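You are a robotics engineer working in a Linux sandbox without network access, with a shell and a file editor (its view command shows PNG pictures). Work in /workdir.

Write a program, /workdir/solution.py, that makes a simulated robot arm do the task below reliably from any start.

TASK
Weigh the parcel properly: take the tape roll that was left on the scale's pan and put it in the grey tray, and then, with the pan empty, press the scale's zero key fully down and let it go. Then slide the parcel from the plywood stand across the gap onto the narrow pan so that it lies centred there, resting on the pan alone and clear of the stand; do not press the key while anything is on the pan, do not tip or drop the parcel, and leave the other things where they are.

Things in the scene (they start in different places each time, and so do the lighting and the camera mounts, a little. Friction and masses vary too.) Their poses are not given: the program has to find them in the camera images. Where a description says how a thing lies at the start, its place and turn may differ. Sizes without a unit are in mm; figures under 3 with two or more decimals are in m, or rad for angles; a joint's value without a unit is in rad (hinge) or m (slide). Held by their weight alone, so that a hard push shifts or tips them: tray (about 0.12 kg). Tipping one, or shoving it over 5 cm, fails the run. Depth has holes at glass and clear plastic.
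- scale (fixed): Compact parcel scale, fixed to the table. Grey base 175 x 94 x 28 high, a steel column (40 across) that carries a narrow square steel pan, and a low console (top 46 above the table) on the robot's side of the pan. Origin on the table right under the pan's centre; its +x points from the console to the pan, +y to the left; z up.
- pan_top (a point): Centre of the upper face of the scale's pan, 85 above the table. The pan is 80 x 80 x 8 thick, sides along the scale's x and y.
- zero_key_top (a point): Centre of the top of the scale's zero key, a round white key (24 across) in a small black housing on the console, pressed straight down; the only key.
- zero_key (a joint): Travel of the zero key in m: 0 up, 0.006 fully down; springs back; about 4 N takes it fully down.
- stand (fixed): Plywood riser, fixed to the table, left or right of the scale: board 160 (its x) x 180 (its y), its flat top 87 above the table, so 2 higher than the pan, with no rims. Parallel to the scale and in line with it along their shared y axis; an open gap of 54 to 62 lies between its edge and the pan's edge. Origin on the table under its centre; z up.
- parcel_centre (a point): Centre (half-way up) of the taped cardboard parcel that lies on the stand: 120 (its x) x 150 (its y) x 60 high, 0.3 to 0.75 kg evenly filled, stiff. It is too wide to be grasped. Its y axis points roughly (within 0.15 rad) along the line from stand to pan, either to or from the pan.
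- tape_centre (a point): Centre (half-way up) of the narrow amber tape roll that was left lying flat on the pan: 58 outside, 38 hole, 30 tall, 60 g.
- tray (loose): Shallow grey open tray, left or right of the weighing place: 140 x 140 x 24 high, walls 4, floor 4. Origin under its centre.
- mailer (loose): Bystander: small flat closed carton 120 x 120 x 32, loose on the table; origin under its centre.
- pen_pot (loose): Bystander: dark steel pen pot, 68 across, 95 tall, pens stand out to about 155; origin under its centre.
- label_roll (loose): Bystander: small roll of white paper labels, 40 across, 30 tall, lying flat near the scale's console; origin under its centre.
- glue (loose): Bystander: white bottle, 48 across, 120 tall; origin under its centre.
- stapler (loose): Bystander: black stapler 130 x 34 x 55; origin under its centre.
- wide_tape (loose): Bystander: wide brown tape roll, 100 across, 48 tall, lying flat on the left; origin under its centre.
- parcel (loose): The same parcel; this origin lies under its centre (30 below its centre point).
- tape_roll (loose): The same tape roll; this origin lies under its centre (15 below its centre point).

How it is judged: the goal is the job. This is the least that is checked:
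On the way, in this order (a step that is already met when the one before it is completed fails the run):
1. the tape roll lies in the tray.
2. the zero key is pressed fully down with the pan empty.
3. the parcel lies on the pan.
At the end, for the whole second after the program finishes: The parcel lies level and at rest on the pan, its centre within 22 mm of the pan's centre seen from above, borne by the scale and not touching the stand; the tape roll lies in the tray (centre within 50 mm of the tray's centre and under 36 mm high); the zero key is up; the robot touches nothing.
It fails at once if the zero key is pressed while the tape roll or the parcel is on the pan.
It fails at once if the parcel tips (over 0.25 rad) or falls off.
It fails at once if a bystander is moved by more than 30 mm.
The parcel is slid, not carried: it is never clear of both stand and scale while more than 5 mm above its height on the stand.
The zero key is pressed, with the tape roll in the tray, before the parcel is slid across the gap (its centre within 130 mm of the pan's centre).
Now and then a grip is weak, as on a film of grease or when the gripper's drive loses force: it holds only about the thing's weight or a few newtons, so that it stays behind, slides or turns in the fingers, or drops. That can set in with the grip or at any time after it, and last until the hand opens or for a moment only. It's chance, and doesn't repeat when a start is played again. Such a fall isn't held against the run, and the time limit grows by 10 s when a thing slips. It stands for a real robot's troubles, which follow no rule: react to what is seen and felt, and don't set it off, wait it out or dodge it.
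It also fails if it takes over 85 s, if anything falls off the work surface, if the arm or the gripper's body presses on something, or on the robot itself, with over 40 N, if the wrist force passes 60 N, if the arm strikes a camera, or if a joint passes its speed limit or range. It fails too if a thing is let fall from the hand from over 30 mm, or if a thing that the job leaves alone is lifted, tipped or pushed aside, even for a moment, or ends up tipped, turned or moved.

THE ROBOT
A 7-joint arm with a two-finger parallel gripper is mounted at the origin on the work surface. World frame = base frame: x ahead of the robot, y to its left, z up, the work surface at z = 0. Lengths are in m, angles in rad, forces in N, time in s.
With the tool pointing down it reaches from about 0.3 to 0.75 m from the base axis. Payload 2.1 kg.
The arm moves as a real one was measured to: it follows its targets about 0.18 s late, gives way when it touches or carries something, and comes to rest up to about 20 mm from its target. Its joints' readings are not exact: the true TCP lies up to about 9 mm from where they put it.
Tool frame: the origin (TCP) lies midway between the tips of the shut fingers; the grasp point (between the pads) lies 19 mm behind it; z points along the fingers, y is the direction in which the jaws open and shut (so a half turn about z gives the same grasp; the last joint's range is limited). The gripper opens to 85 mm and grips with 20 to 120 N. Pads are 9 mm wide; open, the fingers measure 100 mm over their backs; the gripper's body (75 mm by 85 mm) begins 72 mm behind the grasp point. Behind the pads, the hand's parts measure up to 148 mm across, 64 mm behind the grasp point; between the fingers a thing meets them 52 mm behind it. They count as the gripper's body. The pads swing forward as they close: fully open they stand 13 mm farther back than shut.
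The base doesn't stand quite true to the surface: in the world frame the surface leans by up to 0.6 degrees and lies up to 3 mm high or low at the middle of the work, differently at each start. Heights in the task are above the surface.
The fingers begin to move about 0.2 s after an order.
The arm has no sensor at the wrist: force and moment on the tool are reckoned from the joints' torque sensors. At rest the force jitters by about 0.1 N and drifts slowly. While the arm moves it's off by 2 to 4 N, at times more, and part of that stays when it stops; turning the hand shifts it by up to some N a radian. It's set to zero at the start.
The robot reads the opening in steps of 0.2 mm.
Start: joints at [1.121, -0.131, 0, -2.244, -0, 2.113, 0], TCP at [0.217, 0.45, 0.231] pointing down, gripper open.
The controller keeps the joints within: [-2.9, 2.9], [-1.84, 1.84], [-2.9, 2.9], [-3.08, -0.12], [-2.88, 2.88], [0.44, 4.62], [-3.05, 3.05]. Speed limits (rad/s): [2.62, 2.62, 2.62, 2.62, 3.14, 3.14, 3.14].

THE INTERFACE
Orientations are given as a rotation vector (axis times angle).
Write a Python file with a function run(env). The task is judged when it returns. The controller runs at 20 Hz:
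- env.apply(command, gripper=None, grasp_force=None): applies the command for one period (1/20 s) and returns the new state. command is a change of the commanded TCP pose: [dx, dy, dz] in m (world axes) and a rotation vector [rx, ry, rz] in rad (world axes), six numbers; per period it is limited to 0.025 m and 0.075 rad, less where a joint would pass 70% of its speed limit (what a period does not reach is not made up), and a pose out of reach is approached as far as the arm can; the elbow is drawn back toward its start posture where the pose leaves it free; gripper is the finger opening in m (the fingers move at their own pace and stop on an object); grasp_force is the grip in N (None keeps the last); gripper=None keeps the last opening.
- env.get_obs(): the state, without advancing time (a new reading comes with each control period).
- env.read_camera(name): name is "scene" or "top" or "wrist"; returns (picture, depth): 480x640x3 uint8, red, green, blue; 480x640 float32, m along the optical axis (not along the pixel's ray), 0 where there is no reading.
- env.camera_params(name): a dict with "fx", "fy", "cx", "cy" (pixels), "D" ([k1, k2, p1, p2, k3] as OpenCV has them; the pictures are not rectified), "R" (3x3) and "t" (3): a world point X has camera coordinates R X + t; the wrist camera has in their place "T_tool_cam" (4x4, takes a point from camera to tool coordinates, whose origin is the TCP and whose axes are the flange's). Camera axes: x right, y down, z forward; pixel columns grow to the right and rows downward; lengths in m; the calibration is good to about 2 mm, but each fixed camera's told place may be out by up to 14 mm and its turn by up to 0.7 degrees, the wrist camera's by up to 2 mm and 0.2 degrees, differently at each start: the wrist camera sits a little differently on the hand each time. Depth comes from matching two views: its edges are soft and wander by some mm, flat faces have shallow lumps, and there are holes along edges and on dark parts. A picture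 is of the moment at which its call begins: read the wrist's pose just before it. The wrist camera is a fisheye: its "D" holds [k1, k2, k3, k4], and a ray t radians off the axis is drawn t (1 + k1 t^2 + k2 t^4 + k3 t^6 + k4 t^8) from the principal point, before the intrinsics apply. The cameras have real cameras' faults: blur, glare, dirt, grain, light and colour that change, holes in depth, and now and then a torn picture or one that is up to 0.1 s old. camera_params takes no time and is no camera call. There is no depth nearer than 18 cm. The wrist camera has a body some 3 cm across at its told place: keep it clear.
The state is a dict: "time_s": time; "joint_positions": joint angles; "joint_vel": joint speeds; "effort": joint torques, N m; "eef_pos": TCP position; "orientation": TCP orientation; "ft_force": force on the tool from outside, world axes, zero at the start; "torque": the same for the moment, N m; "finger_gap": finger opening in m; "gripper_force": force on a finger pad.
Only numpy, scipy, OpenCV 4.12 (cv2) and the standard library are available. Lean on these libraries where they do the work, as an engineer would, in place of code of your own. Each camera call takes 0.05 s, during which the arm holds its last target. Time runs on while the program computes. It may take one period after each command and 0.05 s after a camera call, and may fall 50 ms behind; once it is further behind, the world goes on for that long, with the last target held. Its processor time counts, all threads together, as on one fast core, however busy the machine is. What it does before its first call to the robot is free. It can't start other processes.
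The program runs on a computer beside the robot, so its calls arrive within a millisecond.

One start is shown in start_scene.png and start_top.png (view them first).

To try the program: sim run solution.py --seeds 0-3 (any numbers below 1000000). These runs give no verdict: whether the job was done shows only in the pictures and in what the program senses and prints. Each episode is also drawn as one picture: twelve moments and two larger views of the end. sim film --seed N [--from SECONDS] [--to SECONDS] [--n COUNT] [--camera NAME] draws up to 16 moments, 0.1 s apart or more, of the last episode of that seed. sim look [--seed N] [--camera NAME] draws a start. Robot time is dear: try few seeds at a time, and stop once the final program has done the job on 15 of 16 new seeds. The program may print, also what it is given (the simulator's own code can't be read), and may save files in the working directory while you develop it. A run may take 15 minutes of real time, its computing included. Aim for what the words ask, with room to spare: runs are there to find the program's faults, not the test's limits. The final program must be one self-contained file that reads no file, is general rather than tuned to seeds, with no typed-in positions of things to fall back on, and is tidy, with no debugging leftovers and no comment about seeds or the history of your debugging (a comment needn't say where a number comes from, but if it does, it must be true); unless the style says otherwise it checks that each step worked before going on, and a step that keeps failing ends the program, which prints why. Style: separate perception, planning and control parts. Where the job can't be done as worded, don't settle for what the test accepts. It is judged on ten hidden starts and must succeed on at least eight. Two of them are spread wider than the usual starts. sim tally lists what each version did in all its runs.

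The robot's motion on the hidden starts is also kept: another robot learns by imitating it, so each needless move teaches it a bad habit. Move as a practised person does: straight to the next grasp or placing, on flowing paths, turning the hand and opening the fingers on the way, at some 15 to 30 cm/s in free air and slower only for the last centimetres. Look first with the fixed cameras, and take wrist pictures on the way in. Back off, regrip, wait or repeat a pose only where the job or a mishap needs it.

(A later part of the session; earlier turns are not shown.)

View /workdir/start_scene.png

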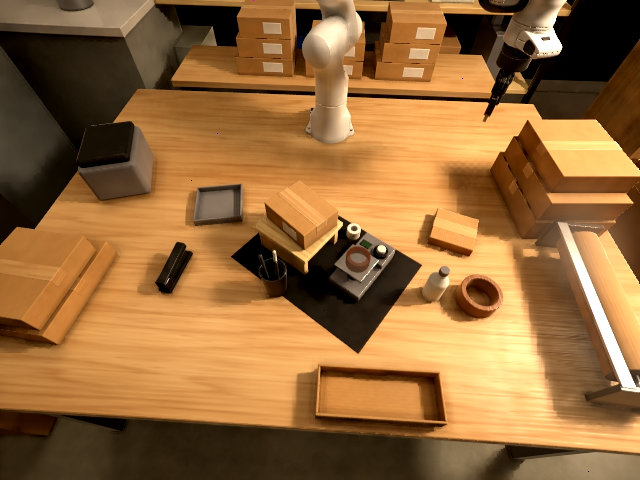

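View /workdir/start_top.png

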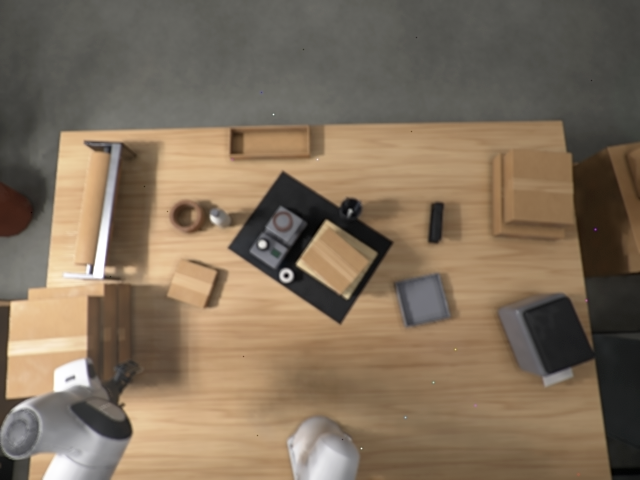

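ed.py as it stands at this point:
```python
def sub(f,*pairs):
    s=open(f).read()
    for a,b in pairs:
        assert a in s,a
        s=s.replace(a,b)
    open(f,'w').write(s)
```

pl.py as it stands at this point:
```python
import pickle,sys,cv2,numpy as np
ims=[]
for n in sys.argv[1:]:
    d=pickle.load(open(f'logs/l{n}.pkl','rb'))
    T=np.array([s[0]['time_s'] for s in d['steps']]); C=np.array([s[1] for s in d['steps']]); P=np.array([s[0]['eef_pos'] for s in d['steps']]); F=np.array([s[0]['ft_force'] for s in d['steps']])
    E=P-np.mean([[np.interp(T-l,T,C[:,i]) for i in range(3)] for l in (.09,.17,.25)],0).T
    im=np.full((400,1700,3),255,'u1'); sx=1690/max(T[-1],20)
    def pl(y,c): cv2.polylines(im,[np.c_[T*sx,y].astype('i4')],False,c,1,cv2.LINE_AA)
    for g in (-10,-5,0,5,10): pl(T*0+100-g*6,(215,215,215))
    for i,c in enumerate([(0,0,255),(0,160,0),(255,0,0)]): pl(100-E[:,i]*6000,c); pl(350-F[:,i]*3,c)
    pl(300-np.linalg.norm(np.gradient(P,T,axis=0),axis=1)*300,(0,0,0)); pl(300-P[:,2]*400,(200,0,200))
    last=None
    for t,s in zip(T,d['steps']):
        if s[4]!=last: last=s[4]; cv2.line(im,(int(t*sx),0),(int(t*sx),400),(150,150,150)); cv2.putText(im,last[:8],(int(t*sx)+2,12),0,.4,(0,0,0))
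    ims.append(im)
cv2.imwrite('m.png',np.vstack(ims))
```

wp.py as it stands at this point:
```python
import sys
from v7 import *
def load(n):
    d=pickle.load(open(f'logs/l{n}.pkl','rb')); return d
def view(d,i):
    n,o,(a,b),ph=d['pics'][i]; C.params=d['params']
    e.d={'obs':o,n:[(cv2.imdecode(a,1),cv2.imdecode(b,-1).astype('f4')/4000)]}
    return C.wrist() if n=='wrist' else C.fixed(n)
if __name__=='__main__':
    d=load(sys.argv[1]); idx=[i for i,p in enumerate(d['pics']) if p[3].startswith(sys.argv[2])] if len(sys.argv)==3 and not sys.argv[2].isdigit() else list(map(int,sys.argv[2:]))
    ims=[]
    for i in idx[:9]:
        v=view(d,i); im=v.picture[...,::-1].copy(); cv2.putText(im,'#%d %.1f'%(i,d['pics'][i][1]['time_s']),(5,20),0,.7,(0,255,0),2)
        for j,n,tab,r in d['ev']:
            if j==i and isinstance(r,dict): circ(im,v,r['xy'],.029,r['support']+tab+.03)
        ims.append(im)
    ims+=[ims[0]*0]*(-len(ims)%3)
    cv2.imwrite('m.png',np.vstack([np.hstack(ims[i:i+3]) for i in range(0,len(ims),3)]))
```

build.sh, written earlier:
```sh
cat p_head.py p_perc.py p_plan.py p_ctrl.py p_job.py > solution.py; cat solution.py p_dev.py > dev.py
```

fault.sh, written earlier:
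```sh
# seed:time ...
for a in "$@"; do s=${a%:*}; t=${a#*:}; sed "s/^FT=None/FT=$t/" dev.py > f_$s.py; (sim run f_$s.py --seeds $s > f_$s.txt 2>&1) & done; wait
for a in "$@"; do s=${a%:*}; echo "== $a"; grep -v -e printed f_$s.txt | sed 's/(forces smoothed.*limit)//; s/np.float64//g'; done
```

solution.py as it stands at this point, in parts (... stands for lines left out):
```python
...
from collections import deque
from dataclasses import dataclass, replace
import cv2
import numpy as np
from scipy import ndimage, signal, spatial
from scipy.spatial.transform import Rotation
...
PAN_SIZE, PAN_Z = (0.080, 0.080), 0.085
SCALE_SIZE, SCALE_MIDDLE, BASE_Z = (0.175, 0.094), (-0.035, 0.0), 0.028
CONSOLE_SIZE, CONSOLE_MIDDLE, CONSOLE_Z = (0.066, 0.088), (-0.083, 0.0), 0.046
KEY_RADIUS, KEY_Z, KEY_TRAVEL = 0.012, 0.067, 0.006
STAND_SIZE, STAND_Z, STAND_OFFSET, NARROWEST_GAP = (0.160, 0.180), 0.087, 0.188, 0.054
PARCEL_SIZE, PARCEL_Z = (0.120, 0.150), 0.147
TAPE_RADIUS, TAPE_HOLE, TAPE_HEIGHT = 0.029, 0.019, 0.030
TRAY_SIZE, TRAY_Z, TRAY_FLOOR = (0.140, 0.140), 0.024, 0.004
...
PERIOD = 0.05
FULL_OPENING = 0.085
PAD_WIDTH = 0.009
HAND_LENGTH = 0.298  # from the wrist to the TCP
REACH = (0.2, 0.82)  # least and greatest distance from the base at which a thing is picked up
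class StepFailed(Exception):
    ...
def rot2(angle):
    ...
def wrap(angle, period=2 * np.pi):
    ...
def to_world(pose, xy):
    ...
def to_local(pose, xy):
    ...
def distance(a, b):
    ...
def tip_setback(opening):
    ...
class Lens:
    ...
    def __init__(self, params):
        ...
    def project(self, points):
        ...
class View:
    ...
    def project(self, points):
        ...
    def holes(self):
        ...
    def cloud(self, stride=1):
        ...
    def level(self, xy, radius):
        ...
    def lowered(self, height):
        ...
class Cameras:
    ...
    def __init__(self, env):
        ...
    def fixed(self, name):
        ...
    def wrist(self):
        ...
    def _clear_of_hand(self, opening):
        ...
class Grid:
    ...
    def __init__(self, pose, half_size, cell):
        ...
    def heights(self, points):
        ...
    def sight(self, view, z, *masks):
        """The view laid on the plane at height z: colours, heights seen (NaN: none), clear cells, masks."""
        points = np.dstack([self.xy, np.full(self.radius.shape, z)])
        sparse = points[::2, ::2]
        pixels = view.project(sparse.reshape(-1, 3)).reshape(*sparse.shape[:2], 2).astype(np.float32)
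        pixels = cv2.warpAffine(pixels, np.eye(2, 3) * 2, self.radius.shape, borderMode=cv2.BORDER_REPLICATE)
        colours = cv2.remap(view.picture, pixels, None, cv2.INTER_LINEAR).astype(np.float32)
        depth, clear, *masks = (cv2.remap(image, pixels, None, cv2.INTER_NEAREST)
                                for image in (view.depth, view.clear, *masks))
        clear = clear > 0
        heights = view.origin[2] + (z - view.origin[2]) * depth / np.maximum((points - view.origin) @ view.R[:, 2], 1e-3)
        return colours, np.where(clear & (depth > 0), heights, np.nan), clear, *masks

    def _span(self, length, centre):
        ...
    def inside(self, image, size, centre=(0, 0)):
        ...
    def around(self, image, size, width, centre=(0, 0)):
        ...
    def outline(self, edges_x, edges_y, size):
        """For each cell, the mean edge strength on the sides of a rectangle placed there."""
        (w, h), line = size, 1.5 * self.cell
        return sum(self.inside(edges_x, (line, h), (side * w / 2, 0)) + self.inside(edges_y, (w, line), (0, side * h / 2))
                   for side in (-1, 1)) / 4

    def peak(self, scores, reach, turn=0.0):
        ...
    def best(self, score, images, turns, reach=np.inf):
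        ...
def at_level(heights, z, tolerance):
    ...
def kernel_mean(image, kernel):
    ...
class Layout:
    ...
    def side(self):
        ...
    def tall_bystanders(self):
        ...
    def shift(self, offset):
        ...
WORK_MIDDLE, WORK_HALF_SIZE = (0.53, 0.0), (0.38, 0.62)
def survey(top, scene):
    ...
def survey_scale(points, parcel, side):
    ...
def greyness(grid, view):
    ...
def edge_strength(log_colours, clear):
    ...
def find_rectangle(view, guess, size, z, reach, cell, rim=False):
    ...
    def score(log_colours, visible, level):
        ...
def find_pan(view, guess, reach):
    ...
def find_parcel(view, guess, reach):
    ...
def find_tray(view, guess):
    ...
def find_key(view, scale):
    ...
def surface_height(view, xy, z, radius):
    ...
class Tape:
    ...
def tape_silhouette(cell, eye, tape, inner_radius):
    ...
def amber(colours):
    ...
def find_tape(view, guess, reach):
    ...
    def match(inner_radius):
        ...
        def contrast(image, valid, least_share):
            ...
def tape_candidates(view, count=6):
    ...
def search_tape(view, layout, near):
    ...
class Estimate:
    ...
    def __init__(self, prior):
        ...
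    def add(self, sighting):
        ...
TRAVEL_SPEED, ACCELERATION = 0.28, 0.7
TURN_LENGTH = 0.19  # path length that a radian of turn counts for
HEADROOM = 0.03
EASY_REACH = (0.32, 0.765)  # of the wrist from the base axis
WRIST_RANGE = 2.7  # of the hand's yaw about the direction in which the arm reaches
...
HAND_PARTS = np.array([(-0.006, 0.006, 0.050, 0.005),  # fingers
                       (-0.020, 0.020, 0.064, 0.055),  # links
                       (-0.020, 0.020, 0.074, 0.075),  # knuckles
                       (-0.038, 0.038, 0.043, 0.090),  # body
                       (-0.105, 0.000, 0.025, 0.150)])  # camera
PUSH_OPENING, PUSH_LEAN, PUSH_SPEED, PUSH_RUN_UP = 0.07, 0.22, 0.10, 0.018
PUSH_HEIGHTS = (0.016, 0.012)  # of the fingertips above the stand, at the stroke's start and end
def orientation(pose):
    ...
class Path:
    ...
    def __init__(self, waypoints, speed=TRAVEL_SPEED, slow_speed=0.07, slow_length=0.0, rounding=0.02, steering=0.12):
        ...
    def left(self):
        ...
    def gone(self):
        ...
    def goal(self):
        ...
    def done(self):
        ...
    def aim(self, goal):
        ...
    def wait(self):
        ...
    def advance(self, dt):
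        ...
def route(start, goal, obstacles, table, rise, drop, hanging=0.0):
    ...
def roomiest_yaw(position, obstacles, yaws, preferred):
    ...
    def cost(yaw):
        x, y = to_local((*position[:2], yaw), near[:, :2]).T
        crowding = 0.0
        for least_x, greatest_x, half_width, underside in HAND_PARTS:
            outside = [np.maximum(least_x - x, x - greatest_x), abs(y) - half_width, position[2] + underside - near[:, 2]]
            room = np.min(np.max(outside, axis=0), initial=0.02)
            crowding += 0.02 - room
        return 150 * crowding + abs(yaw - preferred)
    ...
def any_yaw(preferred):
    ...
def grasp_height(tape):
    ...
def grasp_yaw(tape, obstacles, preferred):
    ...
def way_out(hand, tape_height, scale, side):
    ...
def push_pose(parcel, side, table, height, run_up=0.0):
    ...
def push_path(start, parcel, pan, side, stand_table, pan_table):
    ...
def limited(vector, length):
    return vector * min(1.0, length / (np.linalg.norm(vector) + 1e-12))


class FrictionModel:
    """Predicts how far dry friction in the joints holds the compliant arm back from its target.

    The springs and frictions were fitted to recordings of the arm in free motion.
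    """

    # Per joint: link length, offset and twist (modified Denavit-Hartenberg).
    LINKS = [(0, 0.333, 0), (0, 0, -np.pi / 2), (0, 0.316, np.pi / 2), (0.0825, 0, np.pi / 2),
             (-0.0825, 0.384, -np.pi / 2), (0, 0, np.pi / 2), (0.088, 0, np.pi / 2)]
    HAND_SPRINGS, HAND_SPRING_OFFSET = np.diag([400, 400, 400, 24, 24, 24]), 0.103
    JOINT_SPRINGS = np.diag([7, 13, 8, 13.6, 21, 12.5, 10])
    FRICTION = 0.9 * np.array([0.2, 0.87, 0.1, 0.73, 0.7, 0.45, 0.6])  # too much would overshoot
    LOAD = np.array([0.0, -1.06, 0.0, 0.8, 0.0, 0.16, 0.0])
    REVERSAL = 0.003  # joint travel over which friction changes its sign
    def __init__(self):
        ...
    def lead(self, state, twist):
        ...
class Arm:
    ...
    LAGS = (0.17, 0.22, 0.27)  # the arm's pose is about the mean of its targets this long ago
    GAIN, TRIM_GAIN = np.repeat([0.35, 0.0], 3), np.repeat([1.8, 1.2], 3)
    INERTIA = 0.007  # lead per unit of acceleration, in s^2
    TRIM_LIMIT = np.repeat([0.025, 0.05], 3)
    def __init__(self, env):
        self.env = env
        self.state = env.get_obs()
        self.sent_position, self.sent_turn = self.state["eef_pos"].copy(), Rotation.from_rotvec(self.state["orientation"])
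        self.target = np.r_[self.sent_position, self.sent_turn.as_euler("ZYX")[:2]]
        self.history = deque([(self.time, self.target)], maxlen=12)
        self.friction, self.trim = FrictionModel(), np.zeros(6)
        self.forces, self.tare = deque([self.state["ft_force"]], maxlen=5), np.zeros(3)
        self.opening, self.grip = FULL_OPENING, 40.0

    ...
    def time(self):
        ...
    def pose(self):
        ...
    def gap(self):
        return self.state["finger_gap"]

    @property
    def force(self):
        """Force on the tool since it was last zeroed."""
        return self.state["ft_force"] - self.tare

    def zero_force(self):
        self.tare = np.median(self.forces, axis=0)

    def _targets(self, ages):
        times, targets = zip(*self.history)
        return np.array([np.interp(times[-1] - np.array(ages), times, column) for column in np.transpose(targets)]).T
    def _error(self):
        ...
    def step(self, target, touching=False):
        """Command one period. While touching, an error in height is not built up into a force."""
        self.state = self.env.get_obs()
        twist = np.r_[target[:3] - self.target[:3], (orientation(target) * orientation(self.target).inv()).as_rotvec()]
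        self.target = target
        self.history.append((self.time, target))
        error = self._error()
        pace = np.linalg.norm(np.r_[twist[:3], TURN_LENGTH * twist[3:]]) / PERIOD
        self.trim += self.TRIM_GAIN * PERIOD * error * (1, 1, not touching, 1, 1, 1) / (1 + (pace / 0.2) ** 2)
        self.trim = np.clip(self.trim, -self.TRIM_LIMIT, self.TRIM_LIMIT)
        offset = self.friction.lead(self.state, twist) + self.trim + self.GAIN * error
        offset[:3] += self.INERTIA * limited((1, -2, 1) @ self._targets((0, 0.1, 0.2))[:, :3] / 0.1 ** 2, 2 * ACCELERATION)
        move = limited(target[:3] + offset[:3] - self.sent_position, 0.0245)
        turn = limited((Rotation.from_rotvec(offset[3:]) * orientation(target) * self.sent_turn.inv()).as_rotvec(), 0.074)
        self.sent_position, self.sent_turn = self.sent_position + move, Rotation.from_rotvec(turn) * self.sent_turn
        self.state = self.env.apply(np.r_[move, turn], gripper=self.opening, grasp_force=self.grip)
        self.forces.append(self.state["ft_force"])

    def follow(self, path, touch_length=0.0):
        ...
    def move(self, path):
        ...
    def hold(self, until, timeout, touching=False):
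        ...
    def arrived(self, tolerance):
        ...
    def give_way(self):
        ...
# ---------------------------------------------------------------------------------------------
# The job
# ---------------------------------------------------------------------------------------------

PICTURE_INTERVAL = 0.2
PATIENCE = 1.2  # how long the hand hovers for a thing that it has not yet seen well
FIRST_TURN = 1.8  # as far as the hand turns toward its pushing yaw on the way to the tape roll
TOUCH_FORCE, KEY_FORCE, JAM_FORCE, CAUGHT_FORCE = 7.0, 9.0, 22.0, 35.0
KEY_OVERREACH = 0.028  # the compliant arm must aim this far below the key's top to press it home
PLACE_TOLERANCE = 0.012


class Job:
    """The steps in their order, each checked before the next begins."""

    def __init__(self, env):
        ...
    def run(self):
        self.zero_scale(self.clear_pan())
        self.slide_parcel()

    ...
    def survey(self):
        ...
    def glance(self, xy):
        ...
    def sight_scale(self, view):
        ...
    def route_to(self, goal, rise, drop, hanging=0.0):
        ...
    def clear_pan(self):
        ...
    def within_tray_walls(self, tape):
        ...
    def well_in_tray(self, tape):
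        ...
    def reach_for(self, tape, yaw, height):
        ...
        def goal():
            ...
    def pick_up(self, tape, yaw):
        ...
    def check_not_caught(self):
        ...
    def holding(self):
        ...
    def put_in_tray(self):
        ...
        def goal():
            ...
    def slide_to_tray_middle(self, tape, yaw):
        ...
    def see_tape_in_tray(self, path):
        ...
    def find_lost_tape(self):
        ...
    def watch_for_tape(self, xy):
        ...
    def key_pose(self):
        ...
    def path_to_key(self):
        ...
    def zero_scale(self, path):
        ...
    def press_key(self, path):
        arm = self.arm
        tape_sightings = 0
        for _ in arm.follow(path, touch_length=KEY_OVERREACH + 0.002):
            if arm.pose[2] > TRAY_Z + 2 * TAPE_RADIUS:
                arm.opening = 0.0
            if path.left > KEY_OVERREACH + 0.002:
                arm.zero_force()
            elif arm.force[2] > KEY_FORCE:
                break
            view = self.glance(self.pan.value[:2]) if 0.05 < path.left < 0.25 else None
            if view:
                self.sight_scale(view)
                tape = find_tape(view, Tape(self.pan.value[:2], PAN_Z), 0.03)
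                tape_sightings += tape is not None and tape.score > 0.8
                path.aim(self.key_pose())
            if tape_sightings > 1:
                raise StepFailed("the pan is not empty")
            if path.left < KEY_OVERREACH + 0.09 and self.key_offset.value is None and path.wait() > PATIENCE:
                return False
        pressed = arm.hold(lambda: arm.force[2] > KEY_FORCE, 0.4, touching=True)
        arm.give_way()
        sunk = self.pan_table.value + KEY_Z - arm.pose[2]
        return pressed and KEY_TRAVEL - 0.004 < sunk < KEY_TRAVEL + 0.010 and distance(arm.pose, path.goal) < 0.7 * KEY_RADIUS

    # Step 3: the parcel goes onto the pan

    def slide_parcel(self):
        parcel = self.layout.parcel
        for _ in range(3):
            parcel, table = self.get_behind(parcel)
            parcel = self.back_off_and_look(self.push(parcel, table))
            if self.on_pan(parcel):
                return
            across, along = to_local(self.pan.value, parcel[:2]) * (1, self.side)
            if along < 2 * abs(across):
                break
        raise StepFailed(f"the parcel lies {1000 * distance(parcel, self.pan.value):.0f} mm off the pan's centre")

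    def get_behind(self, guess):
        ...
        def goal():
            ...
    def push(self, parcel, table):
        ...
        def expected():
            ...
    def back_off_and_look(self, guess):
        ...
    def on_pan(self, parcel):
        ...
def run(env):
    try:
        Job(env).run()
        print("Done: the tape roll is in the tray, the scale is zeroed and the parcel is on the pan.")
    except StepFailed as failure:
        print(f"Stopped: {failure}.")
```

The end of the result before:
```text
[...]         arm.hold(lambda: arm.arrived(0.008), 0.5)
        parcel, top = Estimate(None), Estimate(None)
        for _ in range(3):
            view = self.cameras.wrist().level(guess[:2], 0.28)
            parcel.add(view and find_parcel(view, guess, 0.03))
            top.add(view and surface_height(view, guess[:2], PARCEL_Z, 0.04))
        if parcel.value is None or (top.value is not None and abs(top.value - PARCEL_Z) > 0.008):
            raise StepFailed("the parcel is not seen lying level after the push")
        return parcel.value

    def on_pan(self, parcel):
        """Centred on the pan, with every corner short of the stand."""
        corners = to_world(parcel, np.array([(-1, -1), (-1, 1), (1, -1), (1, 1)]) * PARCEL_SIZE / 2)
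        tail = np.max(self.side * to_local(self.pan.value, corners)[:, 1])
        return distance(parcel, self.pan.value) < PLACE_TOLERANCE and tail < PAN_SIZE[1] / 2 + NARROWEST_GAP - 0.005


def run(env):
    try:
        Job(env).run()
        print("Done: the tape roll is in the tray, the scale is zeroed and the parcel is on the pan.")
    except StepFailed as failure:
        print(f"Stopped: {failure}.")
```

```bash
cd /workdir; python3 - <<'E'
from ed import sub
sub('p_job.py',('''        sunk = self.pan_table.value + KEY_Z - arm.pose[2]
        return pressed and KEY_TRAVEL - 0.004 < sunk < KEY_TRAVEL + 0.010 and distance(arm.pose, path.goal) < 0.7 * KEY_RADIUS
''','''        beyond_travel = self.pan_table.value + KEY_Z - KEY_TRAVEL - arm.pose[2]
        return pressed and -0.004 < beyond_travel < 0.010 and distance(arm.pose, path.goal) < 0.7 * KEY_RADIUS
'''),("            if self.on_pan(parcel):\n                return\n","            if self.on_pan(parcel):\n                return distance(parcel, self.pan.value)\n"),
("    def slide_parcel(self):\n",'    def slide_parcel(self):\n        """Returns how far from the pan\'s centre the parcel is seen to end up."""\n'),
("        self.slide_parcel()\n",'        offset = self.slide_parcel()\n        print(f"Done: tape roll in the tray, scale zeroed, parcel {1000 * offset:.0f} mm from the pan\'s centre.")\n'),
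('        print("Done: the tape roll is in the tray, the scale is zeroed and the parcel is on the pan.")\n',''))
sub('p_ctrl.py',("were fitted to recordings","are based on a fit to recordings"),
('''        self.sent_position, self.sent_turn = self.state["eef_pos"].copy(), Rotation.from_rotvec(self.state["orientation"])''','''        self.sent_position = self.state["eef_pos"].copy()
        self.sent_turn = Rotation.from_rotvec(self.state["orientation"])'''),
('''        offset[:3] += self.INERTIA * limited((1, -2, 1) @ self._targets((0, 0.1, 0.2))[:, :3] / 0.1 ** 2, 2 * ACCELERATION)''','''        acceleration = (1, -2, 1) @ self._targets((0, 0.1, 0.2))[:, :3] / 0.1 ** 2
        offset[:3] += self.INERTIA * limited(acceleration, 2 * ACCELERATION)'''),
('''        turn = limited((Rotation.from_rotvec(offset[3:]) * orientation(target) * self.sent_turn.inv()).as_rotvec(), 0.074)''','''        wanted_turn = Rotation.from_rotvec(offset[3:]) * orientation(target)
        turn = limited((wanted_turn * self.sent_turn.inv()).as_rotvec(), 0.074)'''))
sub('p_plan.py',('''            outside = [np.maximum(least_x - x, x - greatest_x), abs(y) - half_width, position[2] + underside - near[:, 2]]''','''            outside = [least_x - x, x - greatest_x, abs(y) - half_width, position[2] + underside - near[:, 2]]'''))
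sub('p_perc.py',('''        heights = view.origin[2] + (z - view.origin[2]) * depth / np.maximum((points - view.origin) @ view.R[:, 2], 1e-3)''','''        plane_depth = np.maximum((points - view.origin) @ view.R[:, 2], 1e-3)
        heights = view.origin[2] + (z - view.origin[2]) * depth / plane_depth'''),
('''        return sum(self.inside(edges_x, (line, h), (side * w / 2, 0)) + self.inside(edges_y, (w, line), (0, side * h / 2))
                   for side in (-1, 1)) / 4''','''        return sum(self.inside(edges_x, (line, h), (side * w / 2, 0))
                   + self.inside(edges_y, (w, line), (0, side * h / 2)) for side in (-1, 1)) / 4'''))
E
sh build.sh; awk 'length>120{print FNR}' solution.py; sh fault.sh 102:None 109:None 112:None 114:None | grep -v -e "pic:" -e drawn -e "1 run"; python3 pl.py $(cat f_102.txt f_109.txt f_112.txt f_114.txt | grep -o 'logs/l[0-9]*' | tr -dc '0-9\n')
```

View /workdir/m.png

```text
== 102:None
seed 102: ran (18.46 s, 0.46 s of it while the program computed)
  peaks : {'wrist_N': 13.67, 'joint_speed': 0.45}
     0.44- 4.44 pick_up True  
     4.44- 7.74 put_in_tray True  
     7.74- 8.14 see_tape_in_tray True  
     8.14-11.04 press_key True sunk 0.0058 off 0.0023 
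    11.04-13.49 get_behind (array([ 0.6774, -0.1042,  0.25  ]), (0.0005958823757767767))  
    13.49-15.94 push [0.6533 0.0738 0.1351]  
    15.94-16.99 back_off_and_look [0.6538 0.0698 0.1351]  ('rel', array([-1.6742, -5.4199]), (0.002))
    Done: tape roll in the tray, scale zeroed, parcel 6 mm from the pan's centre.
    scene check [0. 0.]
    logs/l8352.pkl
== 109:None
seed 109: ran (18.41 s, 0.31 s of it while the program computed)
  peaks : {'wrist_N': 12.8, 'joint_speed': 0.32}
     0.28- 4.53 pick_up True  
     4.53- 7.73 put_in_tray True  
     7.73- 8.13 see_tape_in_tray True  
     8.13-10.93 press_key True sunk 0.0092 off 0.0010 
    10.93-13.33 get_behind (array([ 0.649 ,  0.0525, -0.0915]), (0.007522405154063233))  
    13.33-15.88 push [ 0.6365 -0.1404 -0.051 ]  
    15.88-16.93 back_off_and_look [ 0.6364 -0.1424 -0.051 ]  ('rel', array([-0.352 , -0.5573]), (0.001))
    Done: tape roll in the tray, scale zeroed, parcel 1 mm from the pan's centre.
    scene check [-0. -2.]
    logs/l3906.pkl
== 112:None
seed 112: ran (17.57 s, 0.33 s of it while the program computed)
  peaks : {'wrist_N': 15.19, 'joint_speed': 0.48}
     0.29- 4.09 pick_up True  
     4.09- 7.14 put_in_tray True  
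     7.14- 7.54 see_tape_in_tray True  
     7.54-10.09 press_key True sunk 0.0086 off 0.0010 
    10.09-12.49 get_behind (array([ 0.6379,  0.0979, -0.4   ]), (0.003092734191940106))  
    12.49-15.04 push [ 0.5641 -0.0839 -0.312 ]  
    15.04-16.09 back_off_and_look [ 0.5654 -0.0864 -0.312 ]  ('rel', array([1.206 , 0.4794]), (-0.0))
    Done: tape roll in the tray, scale zeroed, parcel 1 mm from the pan's centre.
    scene check [0. 0.]
    logs/l4232.pkl
== 114:None
seed 114: ran (18.47 s, 0.33 s of it while the program computed)
  peaks : {'wrist_N': 17.36, 'joint_speed': 0.39}
     0.27- 4.32 pick_up True  
     4.32- 7.57 put_in_tray True  
     7.57- 7.97 see_tape_in_tray True  
     7.97-11.02 press_key True sunk 0.0086 off 0.0005 
    11.02-13.42 get_behind (array([0.4421, 0.0215, 0.525 ]), (0.0015127253203517648))  
    13.42-15.87 push [ 0.5216 -0.1423  0.4374]  
    15.87-16.97 back_off_and_look [ 0.5225 -0.1441  0.4374]  ('rel', array([ 0.2943, -0.51  ]), (0.0))
    Done: tape roll in the tray, scale zeroed, parcel 1 mm from the pan's centre.
    scene check [-6. -4.]
    logs/l1347.pkl
```

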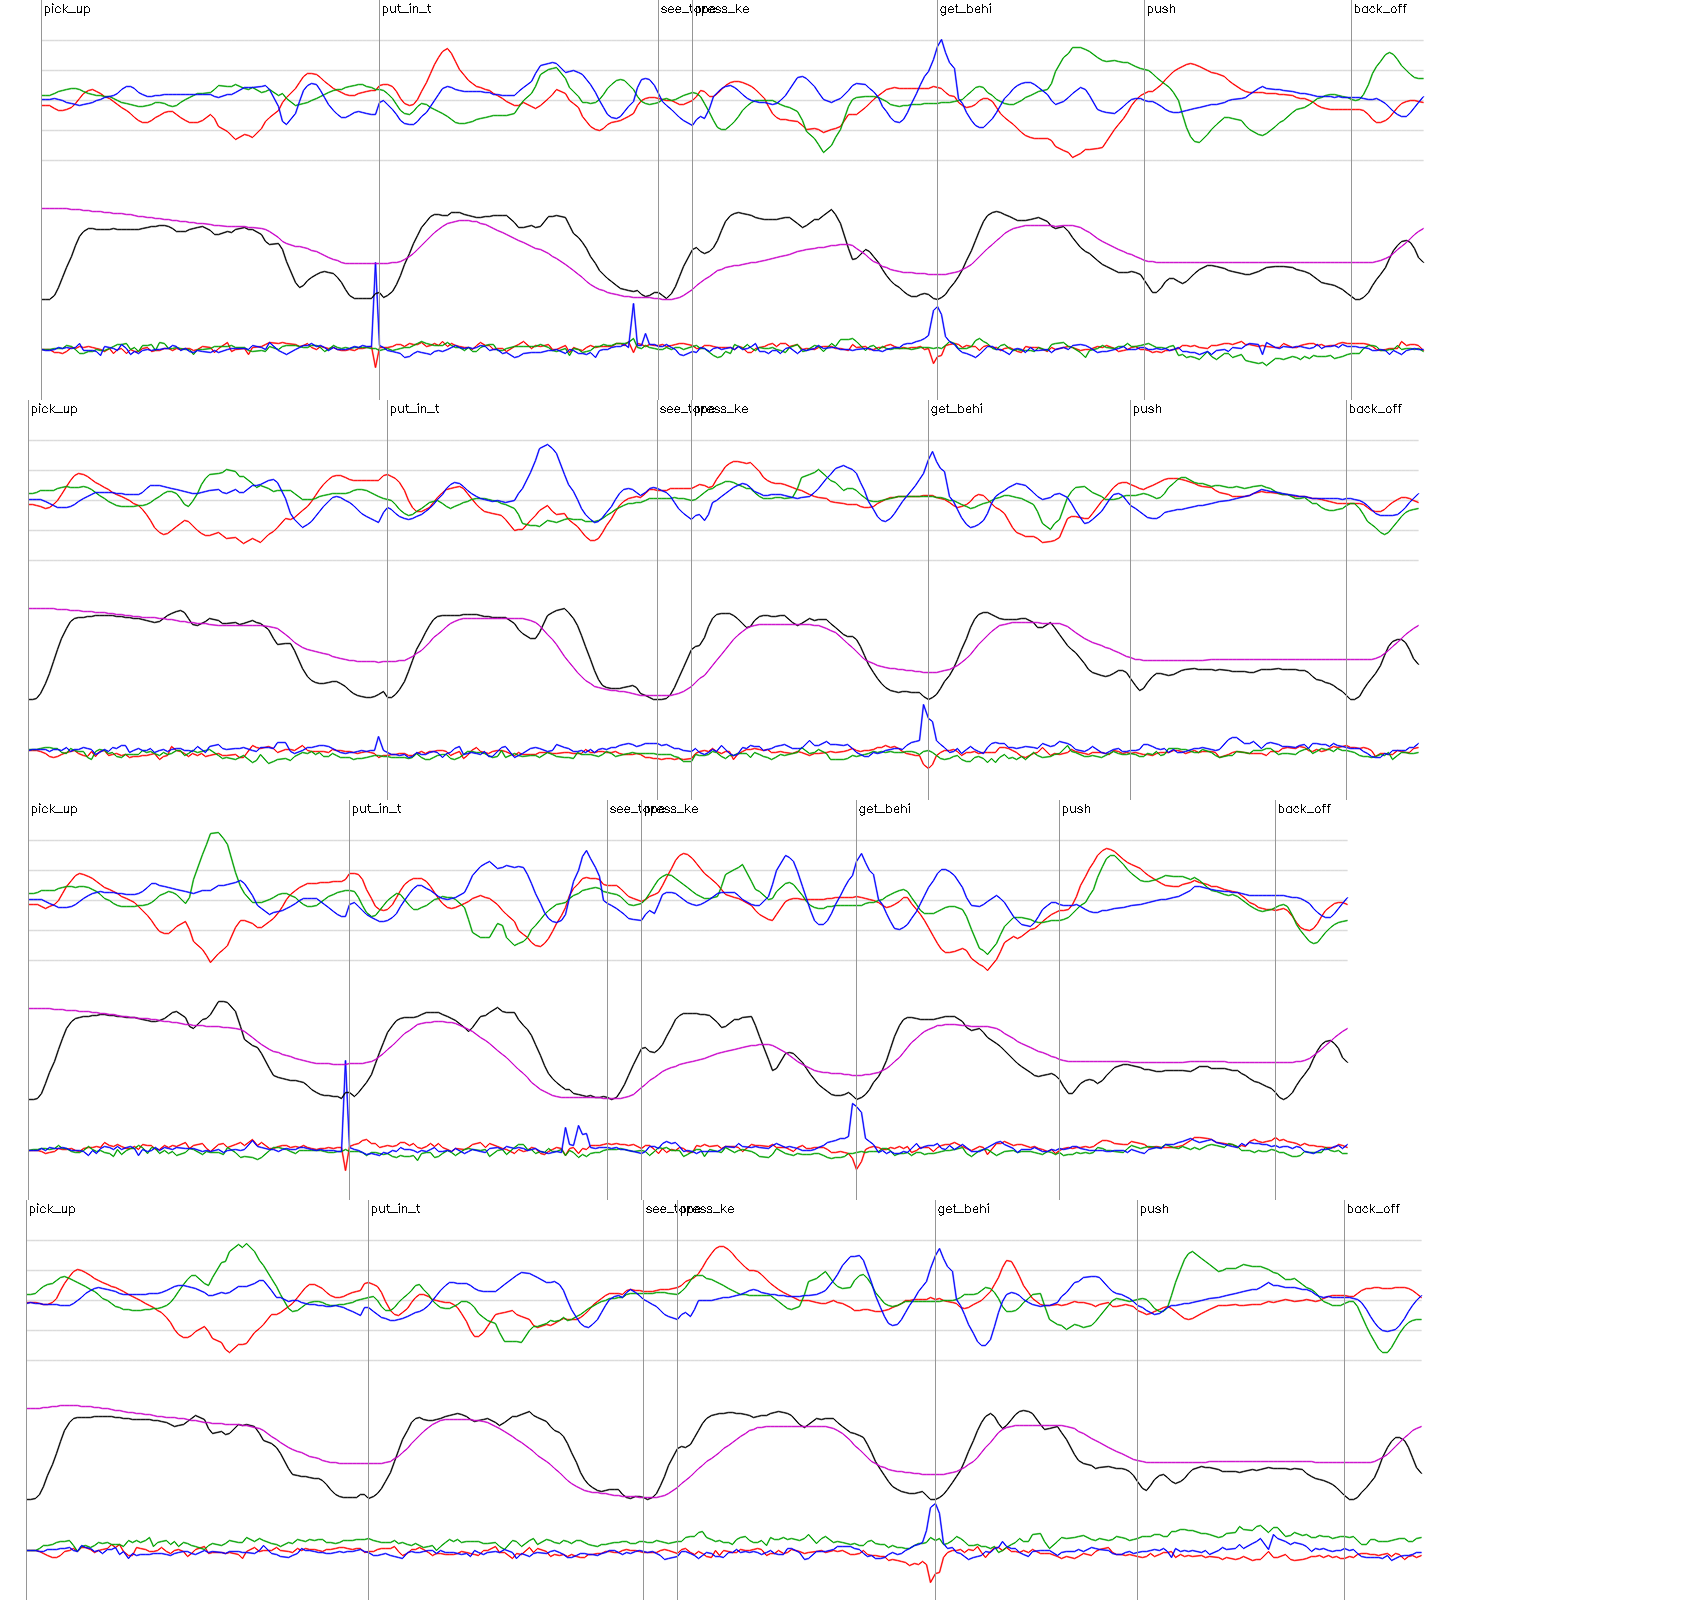

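```bash
cd /workdir; python3 - <<'E'
from ed import sub
sub('p_ctrl.py',("    def zero_force(self):",'''    @property
    def pressing(self):
        """The least upward force over the last three periods: a push that lasts, not a knock."""
        return np.array(self.forces)[-3:, 2].min() - self.tare[2]

    def zero_force(self):'''))
sub('p_job.py',("arm.force[2] > KEY_FORCE","arm.pressing > KEY_FORCE"),("7.0, 9.0, 22.0","7.0, 7.5, 22.0"),("KEY_OVERREACH = 0.028","KEY_OVERREACH = 0.030"),("if 0.05 < path.left < 0.25","if KEY_OVERREACH + 0.02 < path.left < 0.25"))
E
sh build.sh; sim run solution.py --seeds 2000-2007 --film | sed 's/(forces smoothed.*limit)//' | grep -v printed
```

```text
seed 2000: ran (18.7 s, 0.25 s of it while the program computed)
  peaks : {'wrist_N': 17.09, 'joint_speed': 0.34}
    Done: tape roll in the tray, scale zeroed, parcel 1 mm from the pan's centre.
seed 2001: ran (17.32 s, 0.28 s of it while the program computed)
  peaks : {'wrist_N': 15.45, 'joint_speed': 0.49}
    Done: tape roll in the tray, scale zeroed, parcel 6 mm from the pan's centre.
seed 2002: ran (16.9 s, 0.25 s of it while the program computed)
  peaks : {'wrist_N': 15.66, 'joint_speed': 0.32}
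    Done: tape roll in the tray, scale zeroed, parcel 4 mm from the pan's centre.
seed 2003: ran (18.85 s, 0.2 s of it while the program computed)
  peaks : {'wrist_N': 20.55, 'joint_speed': 0.43}
    Done: tape roll in the tray, scale zeroed, parcel 2 mm from the pan's centre.
seed 2004: ran (17.42 s, 0.17 s of it while the program computed)
  peaks : {'wrist_N': 18.87, 'joint_speed': 0.45}
    Done: tape roll in the tray, scale zeroed, parcel 2 mm from the pan's centre.
seed 2005: ran (18.31 s, 0.16 s of it while the program computed)
  peaks : {'wrist_N': 15.11, 'joint_speed': 0.36}
    Done: tape roll in the tray, scale zeroed, parcel 2 mm from the pan's centre.
seed 2006: ran (18.3 s, 0.2 s of it while the program computed)
  peaks : {'wrist_N': 16.73, 'joint_speed': 0.39}
    Done: tape roll in the tray, scale zeroed, parcel 2 mm from the pan's centre.
seed 2007: ran (18.0 s, 0.25 s of it while the program computed)
  peaks : {'wrist_N': 14.77, 'joint_speed': 0.45}
    Done: tape roll in the tray, scale zeroed, parcel 1 mm from the pan's centre.
seed 2000 drawn, picture: /workdir/pics/film_86_2000.png
seed 2001 drawn, picture: /workdir/pics/film_86_2001.png
seed 2002 drawn, picture: /workdir/pics/film_86_2002.png
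seed 2003 drawn, picture: /workdir/pics/film_86_2003.png
seed 2004 drawn, picture: /workdir/pics/film_86_2004.png
seed 2005 drawn, picture: /workdir/pics/film_86_2005.png
seed 2006 drawn, picture: /workdir/pics/film_86_2006.png
seed 2007 drawn, picture: /workdir/pics/film_86_2007.png
8 run
```

```bash
cd /workdir; sim run solution.py --seeds 2008-2015 --film | sed 's/(forces smoothed.*limit)//' | grep -v -e printed -e drawn; python3 - <<'E'
import cv2,numpy as np,glob
for j,r in enumerate((range(2000,2008),range(2008,2016))):
    rows=[]
    for s in r:
        im=cv2.imread(glob.glob(f'pics/film_*_{s}.png')[0])
        a=cv2.resize(im[20:170,40:270],(345,225)); b=cv2.resize(im[470:620,940:1170],(345,225))
        w=cv2.resize(im[700:1000,130:470],(255,225))
        t=np.hstack([a,b,w]); cv2.putText(t,str(s),(5,20),0,.6,(0,255,0),2); rows.append(t)
    cv2.imwrite(f'fin{j}.png',np.vstack([np.hstack(rows[i:i+2]) for i in range(0,8,2)]))
E
```

View /workdir/fin0.png

View /workdir/fin1.png

```text
seed 2008: ran (19.52 s, 0.23 s of it while the program computed)
  peaks : {'wrist_N': 15.22, 'joint_speed': 0.26}
    Done: tape roll in the tray, scale zeroed, parcel 3 mm from the pan's centre.
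seed 2009: ran (17.92 s, 0.22 s of it while the program computed)
  peaks : {'wrist_N': 18.32, 'joint_speed': 0.31}
    Done: tape roll in the tray, scale zeroed, parcel 5 mm from the pan's centre.
seed 2010: ran (17.52 s, 0.23 s of it while the program computed)
  peaks : {'wrist_N': 18.08, 'joint_speed': 0.39}
    Done: tape roll in the tray, scale zeroed, parcel 1 mm from the pan's centre.
seed 2011: ran (16.74 s, 0.19 s of it while the program computed)
  peaks : {'wrist_N': 15.03, 'joint_speed': 0.45}
    Done: tape roll in the tray, scale zeroed, parcel 2 mm from the pan's centre.
seed 2012: ran (19.12 s, 0.17 s of it while the program computed)
  peaks : {'wrist_N': 19.15, 'joint_speed': 0.29}
    Done: tape roll in the tray, scale zeroed, parcel 2 mm from the pan's centre.
seed 2013: ran (18.63 s, 0.18 s of it while the program computed)
  peaks : {'wrist_N': 19.12, 'joint_speed': 0.49}
    Done: tape roll in the tray, scale zeroed, parcel 4 mm from the pan's centre.
seed 2014: ran (18.34 s, 0.19 s of it while the program computed)
  peaks : {'wrist_N': 18.39, 'joint_speed': 0.36}
    Done: tape roll in the tray, scale zeroed, parcel 1 mm from the pan's centre.
seed 2015: ran (18.67 s, 0.23 s of it while the program computed)
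  peaks : {'wrist_N': 18.29, 'joint_speed': 0.31}
    Done: tape roll in the tray, scale zeroed, parcel 3 mm from the pan's centre.
8 run
```

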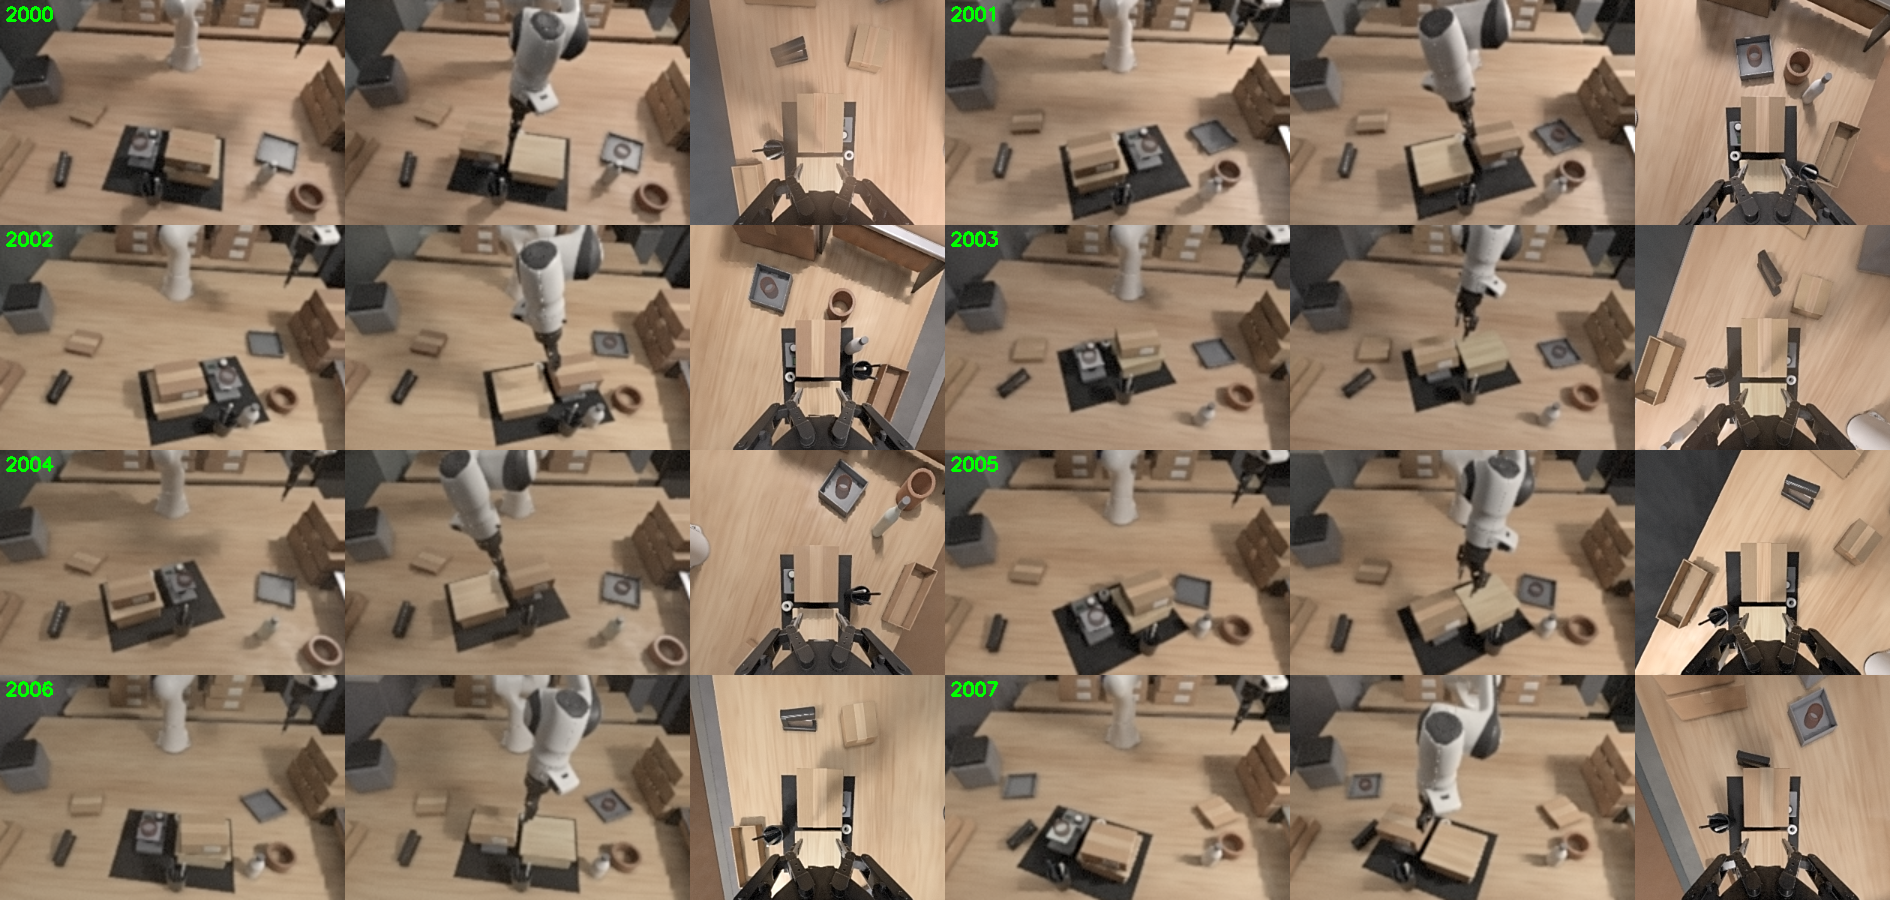

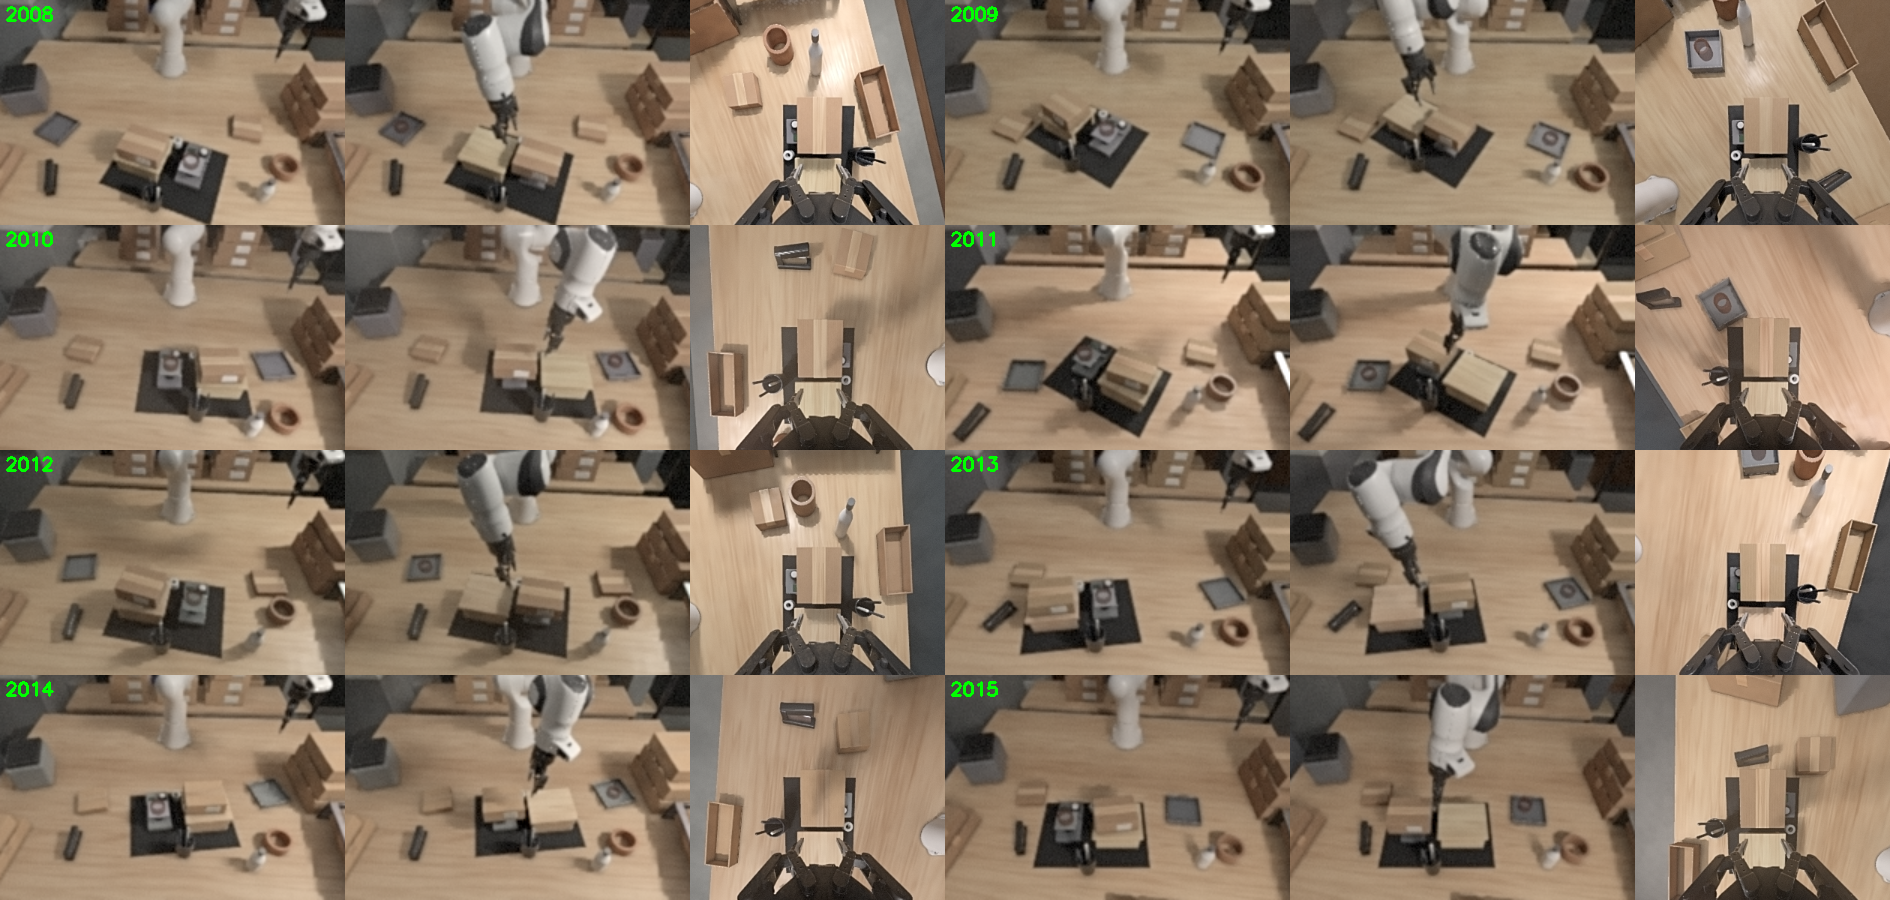

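```bash
cd /workdir; sim tally | tail -8; python3 - <<'E'
import re,ast
s=open('solution.py').read(); t=ast.parse(s)
names={n.name for n in ast.walk(t) if isinstance(n,(ast.FunctionDef,ast.ClassDef))}|set(re.findall(r'\b[A-Z][A-Z_]{3,}\b',s))
print('used once:',[n for n in names if len(re.findall(r'\b'+n+r'\b',s))<2]); print(re.findall(r'seed|open\(|pickle|debug',s), len(s.splitlines()))
E
mkdir -p dev_files; for f in *; do case $f in solution.py|start_*.png|pics|dev_files) ;; *) mv $f dev_files/;; esac; done; ls; head -12 solution.py
```

```text
version 21, f_17.py: 1 runs, on seeds 17; peak wrist force 14 N, highest fall 16 mm, largest shift of a thing to be left alone 0 mm
version 22, f_18.py: 1 runs, on seeds 18; peak wrist force 16 N, highest fall 111 mm, largest shift of a thing to be left alone 0 mm
version 23, f_16.py: 1 runs, on seeds 16; peak wrist force 13 N, highest fall 61 mm, largest shift of a thing to be left alone 0 mm
version 24, t1.py: 1 runs, on seeds 1; peak wrist force 14 N, highest fall 0 mm, largest shift of a thing to be left alone 0 mm
version 25, t2.py: 1 runs, on seeds 19; peak wrist force 16 N, highest fall 0 mm, largest shift of a thing to be left alone 0 mm
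version 26, cap.py: 28 runs, on seeds 100-127; peak wrist force 0 N, highest fall 0 mm, largest shift of a thing to be left alone 0 mm
version 27, f_102.py: 4 runs, on seeds 102,109,112,114; peak wrist force 17 N, highest fall 0 mm, largest shift of a thing to be left alone 0 mm
version 28, solution.py as it stands: 16 runs, on seeds 2000-2015; peak wrist force 21 N, highest fall 0 mm, largest shift of a thing to be left alone 0 mm
used once: ['BORDER_CONSTANT', 'INTER_NEAREST', 'BORDER_REPLICATE', 'MORPH_TOPHAT', 'MORPH_CLOSE', 'INTER_LINEAR', 'MORPH_OPEN']
[] 1202
dev_files
pics
solution.py
start_scene.png
start_top.png
"""Weigh a parcel: clear the scale's pan, zero the scale, slide the parcel onto the pan.

Perception turns pictures into poses, planning turns poses into hand paths, control follows
the paths, and Job strings the steps together and checks each one.

Lengths are in m. A planar pose is (x, y, yaw). A hand pose is (x, y, z, yaw, lean): the hand
points down with its x axis at yaw, and lean swings the fingertips toward the camera's side.
"""
from collections import deque
from dataclasses import dataclass, replace

import cv2
```

```bash
cd /workdir; sim tally | cut -c1-220
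```

```text
versions 1-16: 37 runs
version 17, f_12.py: 1 runs, on seeds 12; peak wrist force 15 N, highest fall 69 mm, largest shift of a thing to be left alone 0 mm
version 18, f_11.py: 1 runs, on seeds 11; peak wrist force 21 N, highest fall 48 mm, largest shift of a thing to be left alone 24 mm
version 19, f_15.py: 1 runs, on seeds 15; peak wrist force 9 N, highest fall 55 mm, largest shift of a thing to be left alone 0 mm
version 20, f_15.py: 1 runs, on seeds 15; peak wrist force 15 N, highest fall 61 mm, largest shift of a thing to be left alone 0 mm
version 21, f_17.py: 1 runs, on seeds 17; peak wrist force 14 N, highest fall 16 mm, largest shift of a thing to be left alone 0 mm
version 22, f_18.py: 1 runs, on seeds 18; peak wrist force 16 N, highest fall 111 mm, largest shift of a thing to be left alone 0 mm
version 23, f_16.py: 1 runs, on seeds 16; peak wrist force 13 N, highest fall 61 mm, largest shift of a thing to be left alone 0 mm
version 24, t1.py: 1 runs, on seeds 1; peak wrist force 14 N, highest fall 0 mm, largest shift of a thing to be left alone 0 mm
version 25, t2.py: 1 runs, on seeds 19; peak wrist force 16 N, highest fall 0 mm, largest shift of a thing to be left alone 0 mm
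version 26, cap.py: 28 runs, on seeds 100-127; peak wrist force 0 N, highest fall 0 mm, largest shift of a thing to be left alone 0 mm
version 27, f_102.py: 4 runs, on seeds 102,109,112,114; peak wrist force 17 N, highest fall 0 mm, largest shift of a thing to be left alone 0 mm
version 28, solution.py as it stands: 16 runs, on seeds 2000-2015; peak wrist force 21 N, highest fall 0 mm, largest shift of a thing to be left alone 0 mm
```

```bash
cd /workdir/dev_files; python3 - <<'E'
from wp import *
d=load(7003); ims=[]
idx=[i for i,p in enumerate(d['pics']) if p[0]=='wrist' and 3<p[1]['time_s']<16.5]
sel=[i for i in idx if d['pics'][i][1]['time_s']<3.9][-1:]+[i for i in idx if 5<d['pics'][i][1]['time_s']<9.5][::2]+idx[-3:-2]
for i in sel[:8]:
    v=view(d,i); v.level(d['pan'][:2],.28); g=Grid((*to_world(d['pan'],(-.08,.08)),d['pan'][2]),.1,.0006); im=np.clip(g.sight(v,.03)[0][...,::-1]*1.4,0,255).astype('u1').copy()
    for k in range(0,335,33): cv2.line(im,(k,0),(k,6),(0,255,0)); cv2.line(im,(0,k),(6,k),(0,255,0))
    cv2.putText(im,'%.1f'%d['pics'][i][1]['time_s'],(10,25),0,.7,(0,255,0),2); ims.append(im)
ims+=[ims[0]*0]*(8-len(ims)); cv2.imwrite('m.png',np.vstack([np.hstack(ims[:4]),np.hstack(ims[4:])]))
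E
cd ..; sim film --seed 11 --from 8.2 --to 10.6 --n 12 --camera wrist
```

View /workdir/dev_files/m.png

```text
picture: /workdir/pics/part_2_11.png
```

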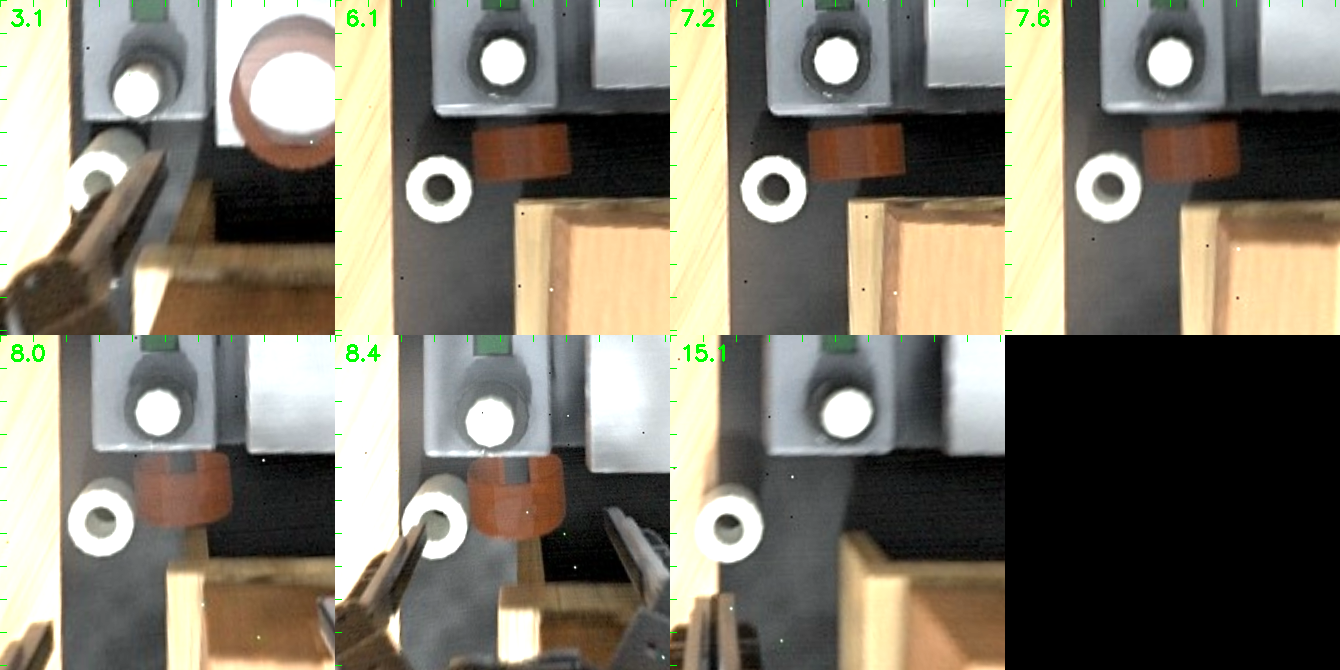

